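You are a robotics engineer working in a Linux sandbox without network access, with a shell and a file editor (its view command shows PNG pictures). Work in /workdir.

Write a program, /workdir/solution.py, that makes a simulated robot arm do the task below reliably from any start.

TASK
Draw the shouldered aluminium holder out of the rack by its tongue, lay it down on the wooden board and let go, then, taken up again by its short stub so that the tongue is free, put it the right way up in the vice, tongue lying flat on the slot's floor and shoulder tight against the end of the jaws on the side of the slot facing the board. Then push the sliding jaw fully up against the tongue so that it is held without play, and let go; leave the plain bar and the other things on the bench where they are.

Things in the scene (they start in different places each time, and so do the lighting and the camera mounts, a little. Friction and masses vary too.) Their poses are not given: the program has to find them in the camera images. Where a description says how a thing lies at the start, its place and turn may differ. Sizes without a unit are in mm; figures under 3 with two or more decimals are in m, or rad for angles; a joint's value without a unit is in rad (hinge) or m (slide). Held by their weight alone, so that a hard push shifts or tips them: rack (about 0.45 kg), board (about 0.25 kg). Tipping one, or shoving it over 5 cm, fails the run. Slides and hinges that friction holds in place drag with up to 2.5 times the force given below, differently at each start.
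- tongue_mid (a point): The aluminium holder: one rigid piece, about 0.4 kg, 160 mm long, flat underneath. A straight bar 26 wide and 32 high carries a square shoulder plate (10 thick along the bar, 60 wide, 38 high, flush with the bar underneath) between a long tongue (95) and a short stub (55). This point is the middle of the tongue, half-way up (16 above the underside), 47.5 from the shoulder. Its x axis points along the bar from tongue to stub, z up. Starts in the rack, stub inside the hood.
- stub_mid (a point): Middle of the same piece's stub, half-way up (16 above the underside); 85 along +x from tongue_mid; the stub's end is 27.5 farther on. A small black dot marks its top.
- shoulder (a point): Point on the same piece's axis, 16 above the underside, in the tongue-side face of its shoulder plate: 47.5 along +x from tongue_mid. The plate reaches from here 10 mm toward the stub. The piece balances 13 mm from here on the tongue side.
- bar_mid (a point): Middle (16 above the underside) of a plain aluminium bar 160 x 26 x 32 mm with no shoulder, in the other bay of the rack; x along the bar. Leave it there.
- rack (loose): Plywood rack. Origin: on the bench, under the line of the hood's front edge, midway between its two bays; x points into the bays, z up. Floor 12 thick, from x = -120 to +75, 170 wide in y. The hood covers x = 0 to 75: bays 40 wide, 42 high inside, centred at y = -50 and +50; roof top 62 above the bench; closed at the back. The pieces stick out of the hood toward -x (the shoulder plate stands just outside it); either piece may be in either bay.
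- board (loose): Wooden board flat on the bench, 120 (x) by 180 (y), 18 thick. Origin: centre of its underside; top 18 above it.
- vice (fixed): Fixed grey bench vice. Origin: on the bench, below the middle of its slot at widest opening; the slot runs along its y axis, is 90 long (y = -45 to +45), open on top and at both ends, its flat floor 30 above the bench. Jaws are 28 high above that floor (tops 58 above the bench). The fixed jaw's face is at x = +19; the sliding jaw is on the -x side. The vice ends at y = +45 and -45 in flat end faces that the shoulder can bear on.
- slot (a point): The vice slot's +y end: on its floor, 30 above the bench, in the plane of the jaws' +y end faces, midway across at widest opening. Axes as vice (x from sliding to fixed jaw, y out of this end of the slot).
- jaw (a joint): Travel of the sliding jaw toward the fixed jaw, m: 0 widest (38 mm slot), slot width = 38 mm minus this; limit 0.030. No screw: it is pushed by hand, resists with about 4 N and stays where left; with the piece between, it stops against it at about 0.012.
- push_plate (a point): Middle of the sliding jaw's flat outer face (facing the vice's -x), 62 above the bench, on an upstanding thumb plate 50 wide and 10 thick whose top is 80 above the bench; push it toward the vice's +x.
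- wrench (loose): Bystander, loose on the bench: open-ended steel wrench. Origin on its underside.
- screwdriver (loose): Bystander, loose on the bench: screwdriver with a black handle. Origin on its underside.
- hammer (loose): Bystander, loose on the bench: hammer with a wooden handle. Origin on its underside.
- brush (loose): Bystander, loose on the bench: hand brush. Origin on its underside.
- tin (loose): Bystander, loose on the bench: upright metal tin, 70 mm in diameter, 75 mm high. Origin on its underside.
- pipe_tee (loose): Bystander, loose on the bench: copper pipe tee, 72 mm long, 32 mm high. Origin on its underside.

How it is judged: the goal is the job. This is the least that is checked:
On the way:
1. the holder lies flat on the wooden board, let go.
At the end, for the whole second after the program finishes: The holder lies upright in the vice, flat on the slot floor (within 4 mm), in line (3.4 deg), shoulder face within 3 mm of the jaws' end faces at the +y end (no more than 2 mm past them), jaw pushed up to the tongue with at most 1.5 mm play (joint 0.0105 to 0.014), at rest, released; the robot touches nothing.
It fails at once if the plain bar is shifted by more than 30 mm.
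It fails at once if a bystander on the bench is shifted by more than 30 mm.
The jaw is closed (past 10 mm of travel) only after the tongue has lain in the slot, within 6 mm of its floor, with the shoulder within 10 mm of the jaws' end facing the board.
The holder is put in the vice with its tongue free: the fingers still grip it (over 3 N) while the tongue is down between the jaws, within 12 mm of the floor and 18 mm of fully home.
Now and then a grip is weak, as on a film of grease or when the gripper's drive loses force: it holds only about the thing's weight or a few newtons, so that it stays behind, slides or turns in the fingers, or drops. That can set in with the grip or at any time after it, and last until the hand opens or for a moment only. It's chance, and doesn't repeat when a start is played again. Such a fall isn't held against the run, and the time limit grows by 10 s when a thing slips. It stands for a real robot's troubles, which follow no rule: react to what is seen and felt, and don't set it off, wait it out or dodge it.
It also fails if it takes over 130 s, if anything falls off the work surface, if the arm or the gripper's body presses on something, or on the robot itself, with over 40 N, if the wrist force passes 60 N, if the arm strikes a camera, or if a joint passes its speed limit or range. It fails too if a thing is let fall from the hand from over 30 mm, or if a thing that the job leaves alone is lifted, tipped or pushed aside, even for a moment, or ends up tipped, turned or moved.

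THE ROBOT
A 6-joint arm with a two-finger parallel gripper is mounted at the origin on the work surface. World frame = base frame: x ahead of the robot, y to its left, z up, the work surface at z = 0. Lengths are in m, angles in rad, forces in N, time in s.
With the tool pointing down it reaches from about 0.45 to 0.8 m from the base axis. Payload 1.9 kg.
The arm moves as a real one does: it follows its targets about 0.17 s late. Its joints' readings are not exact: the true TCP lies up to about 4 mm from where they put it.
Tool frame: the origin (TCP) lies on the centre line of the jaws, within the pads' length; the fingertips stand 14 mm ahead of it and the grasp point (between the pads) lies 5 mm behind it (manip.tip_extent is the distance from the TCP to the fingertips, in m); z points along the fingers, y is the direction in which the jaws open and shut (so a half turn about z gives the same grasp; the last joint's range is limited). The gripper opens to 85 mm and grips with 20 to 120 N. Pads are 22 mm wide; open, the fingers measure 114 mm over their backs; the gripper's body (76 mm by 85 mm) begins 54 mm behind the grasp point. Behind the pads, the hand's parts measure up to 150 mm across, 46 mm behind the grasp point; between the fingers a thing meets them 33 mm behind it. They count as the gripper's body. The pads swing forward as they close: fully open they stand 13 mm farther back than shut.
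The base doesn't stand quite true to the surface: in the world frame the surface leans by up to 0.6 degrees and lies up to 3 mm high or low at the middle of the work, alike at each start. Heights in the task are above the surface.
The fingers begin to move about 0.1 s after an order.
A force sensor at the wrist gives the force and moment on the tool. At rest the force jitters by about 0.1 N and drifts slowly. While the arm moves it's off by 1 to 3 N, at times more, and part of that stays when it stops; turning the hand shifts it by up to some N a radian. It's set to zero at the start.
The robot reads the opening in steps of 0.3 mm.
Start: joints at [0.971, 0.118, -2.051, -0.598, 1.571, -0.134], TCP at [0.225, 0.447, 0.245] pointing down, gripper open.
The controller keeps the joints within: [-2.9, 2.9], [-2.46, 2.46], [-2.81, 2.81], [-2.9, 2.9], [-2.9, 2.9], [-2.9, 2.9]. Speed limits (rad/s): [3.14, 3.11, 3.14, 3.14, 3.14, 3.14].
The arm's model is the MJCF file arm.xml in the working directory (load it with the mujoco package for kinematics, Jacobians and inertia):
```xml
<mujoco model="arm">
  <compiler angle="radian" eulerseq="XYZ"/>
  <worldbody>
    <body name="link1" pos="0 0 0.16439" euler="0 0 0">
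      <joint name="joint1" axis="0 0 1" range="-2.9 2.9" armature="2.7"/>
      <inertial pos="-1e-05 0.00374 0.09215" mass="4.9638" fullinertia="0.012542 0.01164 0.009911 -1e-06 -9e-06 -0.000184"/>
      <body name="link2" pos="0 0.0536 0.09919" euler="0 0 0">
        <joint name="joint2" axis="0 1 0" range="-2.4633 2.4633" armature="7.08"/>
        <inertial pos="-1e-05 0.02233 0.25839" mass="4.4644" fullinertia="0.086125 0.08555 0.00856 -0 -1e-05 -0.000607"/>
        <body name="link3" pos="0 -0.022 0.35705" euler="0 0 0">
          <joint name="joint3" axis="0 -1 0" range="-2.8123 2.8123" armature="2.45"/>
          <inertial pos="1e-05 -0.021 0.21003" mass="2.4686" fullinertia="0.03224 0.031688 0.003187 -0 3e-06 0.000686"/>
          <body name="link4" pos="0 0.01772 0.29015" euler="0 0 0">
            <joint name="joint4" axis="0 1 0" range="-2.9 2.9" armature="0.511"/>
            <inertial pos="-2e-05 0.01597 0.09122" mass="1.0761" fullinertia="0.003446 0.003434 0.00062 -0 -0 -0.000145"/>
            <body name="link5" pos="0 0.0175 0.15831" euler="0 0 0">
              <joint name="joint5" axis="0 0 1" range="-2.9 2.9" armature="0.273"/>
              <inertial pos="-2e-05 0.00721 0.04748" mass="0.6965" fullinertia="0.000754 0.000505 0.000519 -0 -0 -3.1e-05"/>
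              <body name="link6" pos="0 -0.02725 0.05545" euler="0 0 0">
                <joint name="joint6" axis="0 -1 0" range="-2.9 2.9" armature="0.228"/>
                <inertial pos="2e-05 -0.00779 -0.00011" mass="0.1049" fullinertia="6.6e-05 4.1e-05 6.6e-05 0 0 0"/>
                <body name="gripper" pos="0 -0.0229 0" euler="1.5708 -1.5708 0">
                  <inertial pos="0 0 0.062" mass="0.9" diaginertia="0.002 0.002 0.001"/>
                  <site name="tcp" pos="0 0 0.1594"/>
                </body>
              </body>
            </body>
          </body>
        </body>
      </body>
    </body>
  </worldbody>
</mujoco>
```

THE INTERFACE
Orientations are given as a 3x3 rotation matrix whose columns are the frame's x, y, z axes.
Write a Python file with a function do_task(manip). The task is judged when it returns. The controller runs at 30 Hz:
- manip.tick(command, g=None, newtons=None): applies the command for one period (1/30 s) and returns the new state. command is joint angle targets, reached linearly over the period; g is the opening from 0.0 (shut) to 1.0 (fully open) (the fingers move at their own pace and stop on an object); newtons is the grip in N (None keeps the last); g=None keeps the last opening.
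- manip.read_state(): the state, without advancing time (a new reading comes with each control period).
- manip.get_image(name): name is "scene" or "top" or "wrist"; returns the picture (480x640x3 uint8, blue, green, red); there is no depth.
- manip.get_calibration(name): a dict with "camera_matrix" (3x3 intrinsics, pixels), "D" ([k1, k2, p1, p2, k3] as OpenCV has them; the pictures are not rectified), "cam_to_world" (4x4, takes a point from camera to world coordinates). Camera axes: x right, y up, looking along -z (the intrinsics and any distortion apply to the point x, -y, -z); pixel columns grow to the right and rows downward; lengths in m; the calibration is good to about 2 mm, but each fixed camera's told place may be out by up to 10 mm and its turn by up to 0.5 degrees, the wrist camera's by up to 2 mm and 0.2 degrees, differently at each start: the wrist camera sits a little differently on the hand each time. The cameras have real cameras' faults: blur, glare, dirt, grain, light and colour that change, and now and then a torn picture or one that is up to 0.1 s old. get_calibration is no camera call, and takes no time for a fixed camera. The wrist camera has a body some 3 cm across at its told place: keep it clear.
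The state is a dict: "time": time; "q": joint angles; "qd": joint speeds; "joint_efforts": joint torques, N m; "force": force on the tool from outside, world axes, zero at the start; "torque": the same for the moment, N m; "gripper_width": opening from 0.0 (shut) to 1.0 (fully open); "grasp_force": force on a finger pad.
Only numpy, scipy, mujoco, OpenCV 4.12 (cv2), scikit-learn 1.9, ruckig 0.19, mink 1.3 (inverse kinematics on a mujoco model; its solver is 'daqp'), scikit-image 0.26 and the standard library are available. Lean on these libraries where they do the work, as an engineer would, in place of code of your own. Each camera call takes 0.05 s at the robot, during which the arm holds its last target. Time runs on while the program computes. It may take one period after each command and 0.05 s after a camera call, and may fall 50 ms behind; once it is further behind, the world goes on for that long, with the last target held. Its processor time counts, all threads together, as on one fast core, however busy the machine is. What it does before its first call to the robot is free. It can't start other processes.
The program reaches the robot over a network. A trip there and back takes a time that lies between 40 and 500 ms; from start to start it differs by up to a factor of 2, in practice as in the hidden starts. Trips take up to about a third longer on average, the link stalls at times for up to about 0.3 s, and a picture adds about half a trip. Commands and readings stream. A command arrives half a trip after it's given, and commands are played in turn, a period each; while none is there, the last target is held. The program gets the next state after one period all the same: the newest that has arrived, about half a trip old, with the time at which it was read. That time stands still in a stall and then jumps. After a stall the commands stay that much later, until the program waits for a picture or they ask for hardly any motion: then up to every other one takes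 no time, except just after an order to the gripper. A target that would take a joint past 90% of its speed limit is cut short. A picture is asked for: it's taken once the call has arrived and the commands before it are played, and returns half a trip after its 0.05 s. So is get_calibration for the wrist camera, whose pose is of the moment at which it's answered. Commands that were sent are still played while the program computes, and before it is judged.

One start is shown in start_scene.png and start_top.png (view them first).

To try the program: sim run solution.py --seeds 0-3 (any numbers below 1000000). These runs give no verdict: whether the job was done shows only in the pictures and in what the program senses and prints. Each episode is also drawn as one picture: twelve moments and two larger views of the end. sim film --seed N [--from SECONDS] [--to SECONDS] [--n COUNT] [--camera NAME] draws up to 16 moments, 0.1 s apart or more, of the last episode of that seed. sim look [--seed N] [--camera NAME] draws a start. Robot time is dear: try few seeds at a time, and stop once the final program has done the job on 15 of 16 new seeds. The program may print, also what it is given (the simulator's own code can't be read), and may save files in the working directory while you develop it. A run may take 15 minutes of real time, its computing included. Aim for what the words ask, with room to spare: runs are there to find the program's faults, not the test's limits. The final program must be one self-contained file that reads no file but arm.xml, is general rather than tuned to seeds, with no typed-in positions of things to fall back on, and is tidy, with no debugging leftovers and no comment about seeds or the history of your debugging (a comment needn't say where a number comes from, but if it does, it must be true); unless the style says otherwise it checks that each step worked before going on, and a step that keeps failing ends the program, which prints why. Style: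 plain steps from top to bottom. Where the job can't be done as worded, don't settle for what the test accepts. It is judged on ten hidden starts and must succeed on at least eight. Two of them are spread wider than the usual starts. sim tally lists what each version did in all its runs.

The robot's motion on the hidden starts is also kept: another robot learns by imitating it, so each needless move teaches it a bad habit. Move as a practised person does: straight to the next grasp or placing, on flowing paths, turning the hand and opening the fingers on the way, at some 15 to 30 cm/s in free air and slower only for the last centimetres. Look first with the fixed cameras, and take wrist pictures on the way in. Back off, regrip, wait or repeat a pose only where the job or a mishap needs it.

View /workdir/start_scene.png

View /workdir/start_top.png

```bash
cd /workdir; ls -la; cat arm.xml | head -5; sim --help; sim run --help; sim look --help; sim film --help; nproc; python -V
```

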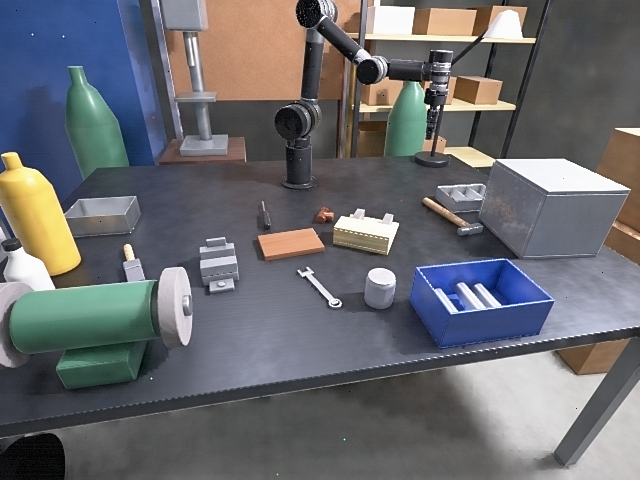

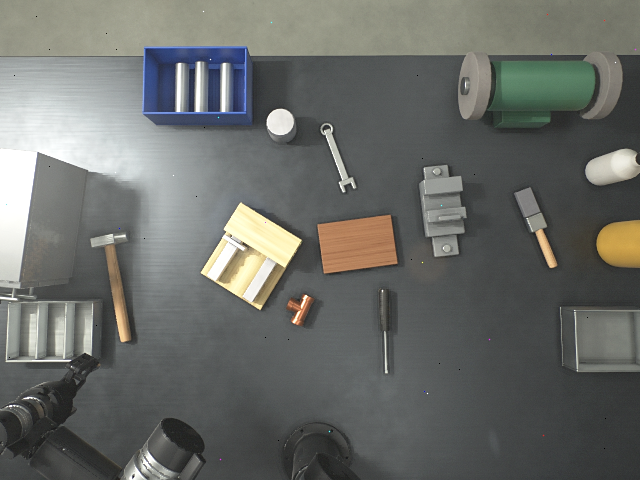

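```text
total 824
drwxr-xr-x  3 agent agent   4096 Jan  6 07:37 .
drwxr-xr-x 23 root  root    4096 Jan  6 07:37 ..
-rw-r--r--  1 agent agent   2075 Jan  1  1970 arm.xml
drwxr-xr-x  2 agent agent   4096 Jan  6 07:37 pics
-rw-r--r--  1 agent agent 408402 Jan  1  1970 start_scene.png
-rw-r--r--  1 agent agent 416009 Jan  1  1970 start_top.png
<mujoco model="arm">
  <compiler angle="radian" eulerseq="XYZ"/>
  <worldbody>
    <body name="link1" pos="0 0 0.16439" euler="0 0 0">
      <joint name="joint1" axis="0 0 1" range="-2.9 2.9" armature="2.7"/>
usage: sim [-h] {run,look,film,tally} ...

positional arguments:
  {run,look,film,tally}

options:
  -h, --help            show this help message and exit
usage: sim run [-h] [--seeds SEEDS] [--film] program

positional arguments:
  program

options:
  -h, --help     show this help message and exit
  --seeds SEEDS
  --film
usage: sim look [-h] [--seed SEED] [--camera CAMERA]

options:
  -h, --help       show this help message and exit
  --seed SEED
  --camera CAMERA
usage: sim film [-h] [--seed SEED] [--from START] [--to STOP] [--n N]
                [--camera CAMERA]

options:
  -h, --help       show this help message and exit
  --seed SEED
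  --from START
  --to STOP
  --n N
  --camera CAMERA
4
Python 3.13.15
```

```bash
cd /workdir; for s in 0 1 2 3 4 5; do sim look --seed $s --camera top; done; sim look --seed 0 --camera wrist; sim look --seed 0; ls pics; sim tally
```

```text
picture: /workdir/pics/look_1.png
picture: /workdir/pics/look_2.png
picture: /workdir/pics/look_3.png
picture: /workdir/pics/look_4.png
picture: /workdir/pics/look_5.png
picture: /workdir/pics/look_6.png
picture: /workdir/pics/look_7.png
picture: /workdir/pics/look_8.png
look_1.png
look_2.png
look_3.png
look_4.png
look_5.png
look_6.png
look_7.png
look_8.png
no runs yet
```

```bash
cd /workdir; python -c "
import cv2,numpy as np
a=[cv2.imread(f'pics/look_{i}.png') for i in range(1,9)]
print([x.shape for x in a])
cv2.imwrite('m.png',np.vstack([np.hstack(a[i:i+2]) for i in (0,2,4)]))
cv2.imwrite('m2.png',np.hstack(a[6:8]))"
```

View /workdir/m.png

View /workdir/m2.png

```text
[(480, 640, 3), (480, 640, 3), (480, 640, 3), (480, 640, 3), (480, 640, 3), (480, 640, 3), (480, 640, 3), (480, 640, 3)]
```

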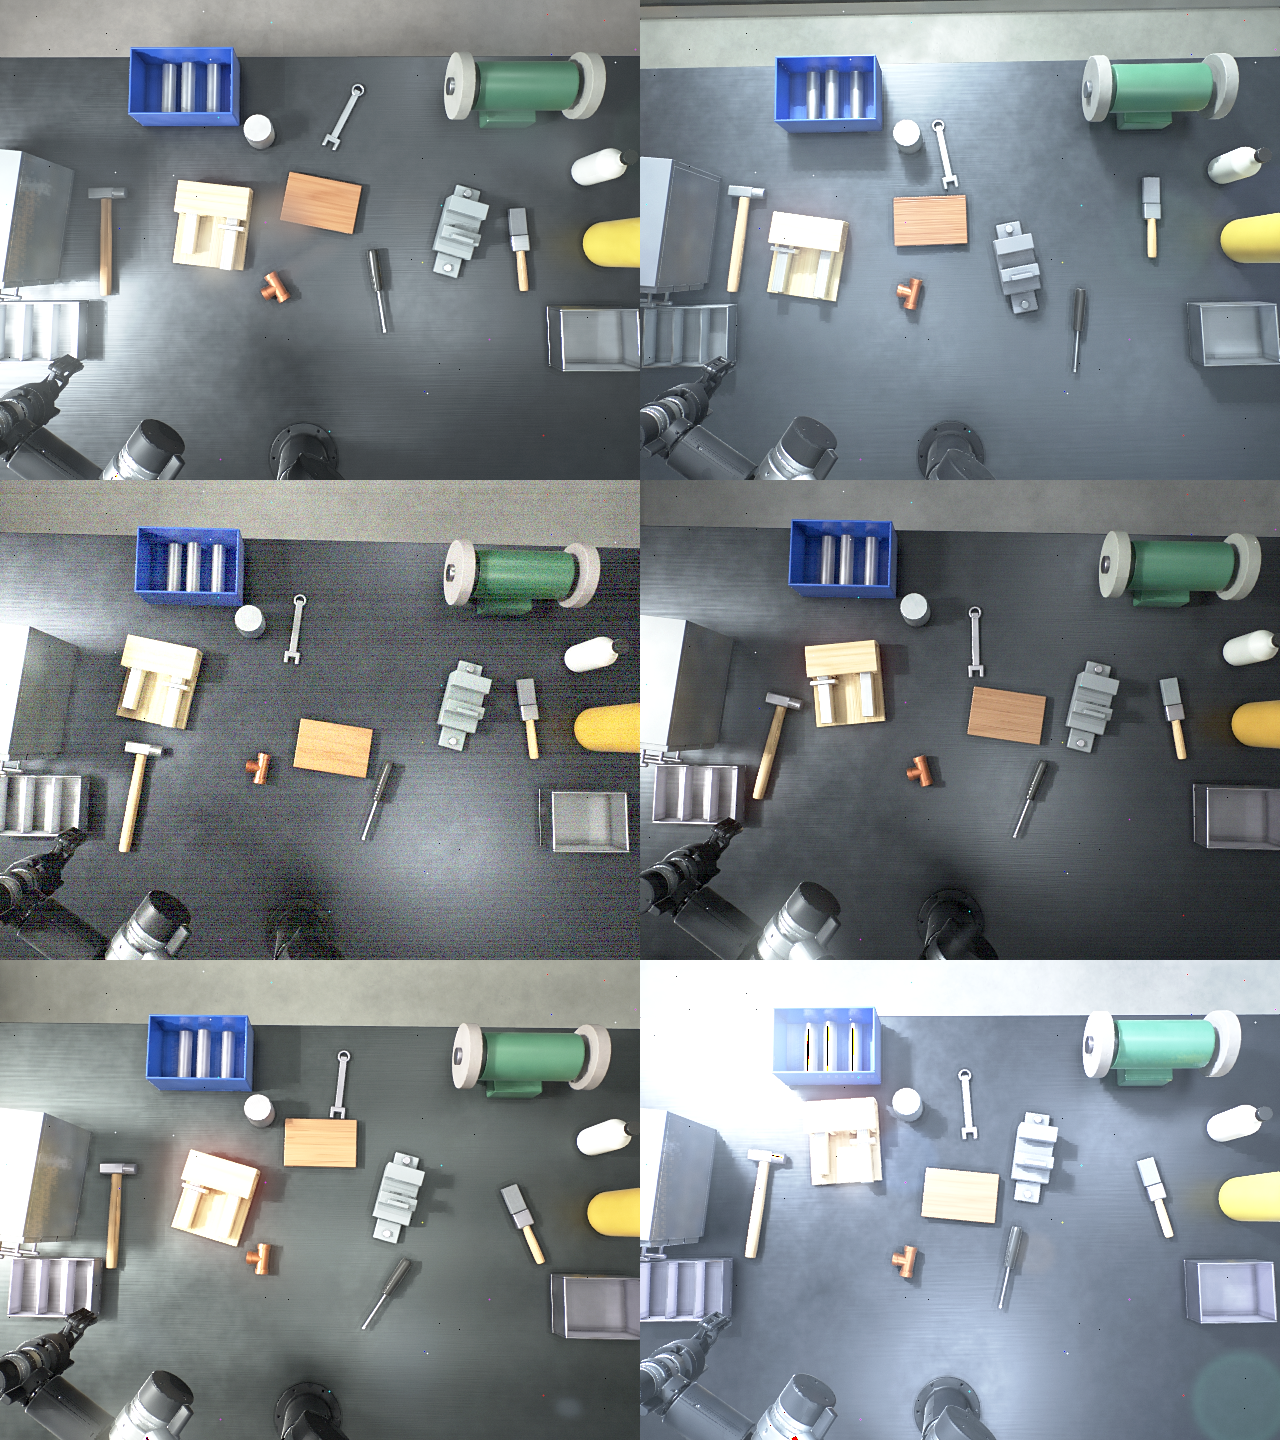

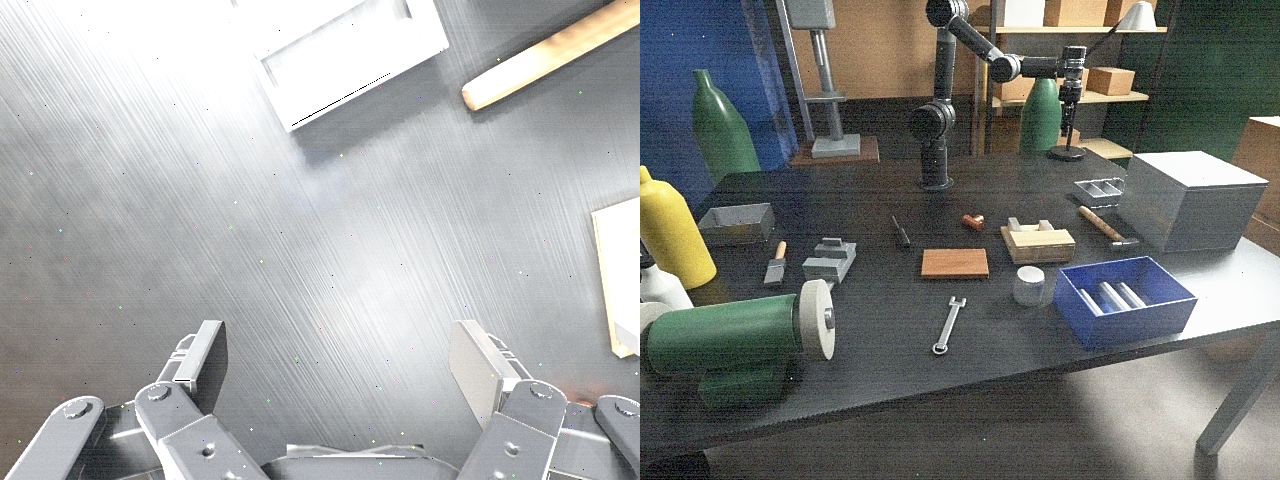

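```bash
cd /workdir; mkdir -p data; cat > probe.py <<'E'
import numpy as np, pickle, time, os
def do_task(manip):
    np.set_printoptions(precision=4,suppress=True)
    s=manip.read_state(); print(s, manip.tip_extent, [a for a in dir(manip) if a[0]!='_'])
    d={'s':s}
    for n in ('top','scene','wrist'):
        d[n]=[]
        for i in range(2):
            d[n].append(manip.get_image(n)); print(n,manip.read_state()['time'])
        d[n+'_cal']=manip.get_calibration(n); print(d[n+'_cal'],manip.read_state()['time'])
    for i in range(5): print(manip.tick(s['q'])['time'])
    k=len(os.listdir('data'))
    pickle.dump(d,open(f'data/probe{k}_{os.getpid()}.pkl','wb'))
E
sim run probe.py --seeds 0-1; ls data pics
```

```text
seed 0: ran (4.42 s)
  peaks (forces smoothed over 0.04 s; joint_speed as a share of its limit): {'wrist_N': 0.02, 'joint_speed': 0.0}
  printed:
    {'time': 0.0, 'q': array([ 0.971 ,  0.1182, -2.0513, -0.5975,  1.5708, -0.1341]), 'qd': array([ 0.0004, -0.0002, -0.0009,  0.001 , -0.001 , -0.0003]), 'joint_efforts': array([ -0.0482, -18.4647,  18.4282,  -4.4197,  -0.0084,   0.0107]), 'force': array([0., 0., 0.]), 'torque': array([-0.    , -0.0007,  0.0004]), 'grasp_force': 0.0, 'gripper_width': 0.9993676814988289} 0.014 ['PlanningError', 'get_calibration', 'get_image', 'read_state', 'tick', 'tip_extent']
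    top 0.2667
    top 0.6917
    {'camera_matrix': array([[489.59,   0.  , 316.41],
           [  0.  , 489.59, 217.19],
           [  0.  ,   0.  ,   1.  ]]), 'D': array([0., 0., 0., 0., 0.]), 'cam_to_world': array([[-0.0102,  0.9968, -0.0799,  0.4785],
           [-0.9999, -0.0098,  0.0046, -0.0261],
           [ 0.0038,  0.0799,  0.9968,  1.2074],
           [ 0.    ,  0.    ,  0.    ,  1.    ]])} 0.6917
    scene 1.1333
    scene 1.5583
    {'camera_matrix': array([[348.6667,   0.    , 319.8333],
           [  0.    , 348.6667, 239.8333],
           [  0.    ,   0.    ,   1.    ]]), 'D': array([0., 0., 0., 0., 0.]), 'cam_to_world': array([[ 0.2303, -0.5091,  0.8294,  1.3839],
           [ 0.9731,  0.1165, -0.1987, -0.2153],
           [ 0.0045,  0.8528,  0.5222,  0.5901],
           [ 0.    ,  0.    ,  0.    ,  1.    ]])} 1.5583
    wrist 1.9583
    wrist 2.4167
    {'camera_matrix': array([[388.57,   0.  , 314.81],
           [  0.  , 388.52, 244.15],
           [  0.  ,   0.  ,   1.  ]]), 'D': array([-0.0498,  0.0519, -0.0003,  0.0008, -0.0152]), 'cam_to_world': array([[ 0.893 ,  0.4271,  0.1417,  0.2526],
           [-0.45  ,  0.8484,  0.2787,  0.5219],
           [-0.0012, -0.3127,  0.9499,  0.3733],
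           [ 0.    ,  0.    ,  0.    ,  1.    ]])} 2.7
    2.7083
    2.7333
    2.8
    2.8333
    2.8667
seed 1: ran (5.19 s)
  peaks (forces smoothed over 0.04 s; joint_speed as a share of its limit): {'wrist_N': 0.02, 'joint_speed': 0.0}
  printed:
    {'time': 0.0, 'q': array([ 0.971 ,  0.1182, -2.0514, -0.5976,  1.5708, -0.134 ]), 'qd': array([-0.0003,  0.0003, -0.0008,  0.0014,  0.0009,  0.0005]), 'joint_efforts': array([ -0.0424, -18.4997,  18.4414,  -4.4157,   0.0211,   0.0248]), 'force': array([0., 0., 0.]), 'torque': array([0.008 , 0.0053, 0.003 ]), 'grasp_force': 0.0, 'gripper_width': 0.9993676814988289} 0.014 ['PlanningError', 'get_calibration', 'get_image', 'read_state', 'tick', 'tip_extent']
    top 0.3667
    top 0.8833
    {'camera_matrix': array([[489.59,   0.  , 316.41],
           [  0.  , 489.59, 217.19],
           [  0.  ,   0.  ,   1.  ]]), 'D': array([0., 0., 0., 0., 0.]), 'cam_to_world': array([[-0.02  ,  0.9958, -0.0899,  0.4561],
           [-0.9998, -0.0202, -0.0013, -0.0139],
           [-0.0032,  0.0898,  0.996 ,  1.2253],
           [ 0.    ,  0.    ,  0.    ,  1.    ]])} 0.8833
    scene 1.4667
    scene 1.9833
    {'camera_matrix': array([[348.6667,   0.    , 319.8333],
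           [  0.    , 348.6667, 239.8333],
           [  0.    ,   0.    ,   1.    ]]), 'D': array([0., 0., 0., 0., 0.]), 'cam_to_world': array([[ 0.2589, -0.4816,  0.8372,  1.3883],
           [ 0.9659,  0.1225, -0.2283, -0.2357],
           [ 0.0074,  0.8678,  0.4969,  0.5479],
           [ 0.    ,  0.    ,  0.    ,  1.    ]])} 1.9833
    wrist 2.55
    wrist 3.0417
    {'camera_matrix': array([[388.57,   0.  , 314.81],
           [  0.  , 388.52, 244.15],
           [  0.  ,   0.  ,   1.  ]]), 'D': array([-0.0498,  0.0519, -0.0003,  0.0008, -0.0152]), 'cam_to_world': array([[ 0.893 ,  0.4271,  0.1417,  0.2526],
           [-0.45  ,  0.8484,  0.2787,  0.5219],
           [-0.0012, -0.3127,  0.9499,  0.3733],
           [ 0.    ,  0.    ,  0.    ,  1.    ]])} 3.3833
    3.4167
    3.45
    3.4833
    3.5167
    3.5333
seed 0 drawn, picture: /workdir/pics/film_2_0.png
seed 1 drawn, picture: /workdir/pics/film_2_1.png
2 run
data:
probe0_1390.pkl
probe1_1391.pkl

pics:
film_2_0.png
film_2_1.png
look_1.png
look_2.png
look_3.png
look_4.png
look_5.png
look_6.png
look_7.png
look_8.png
```

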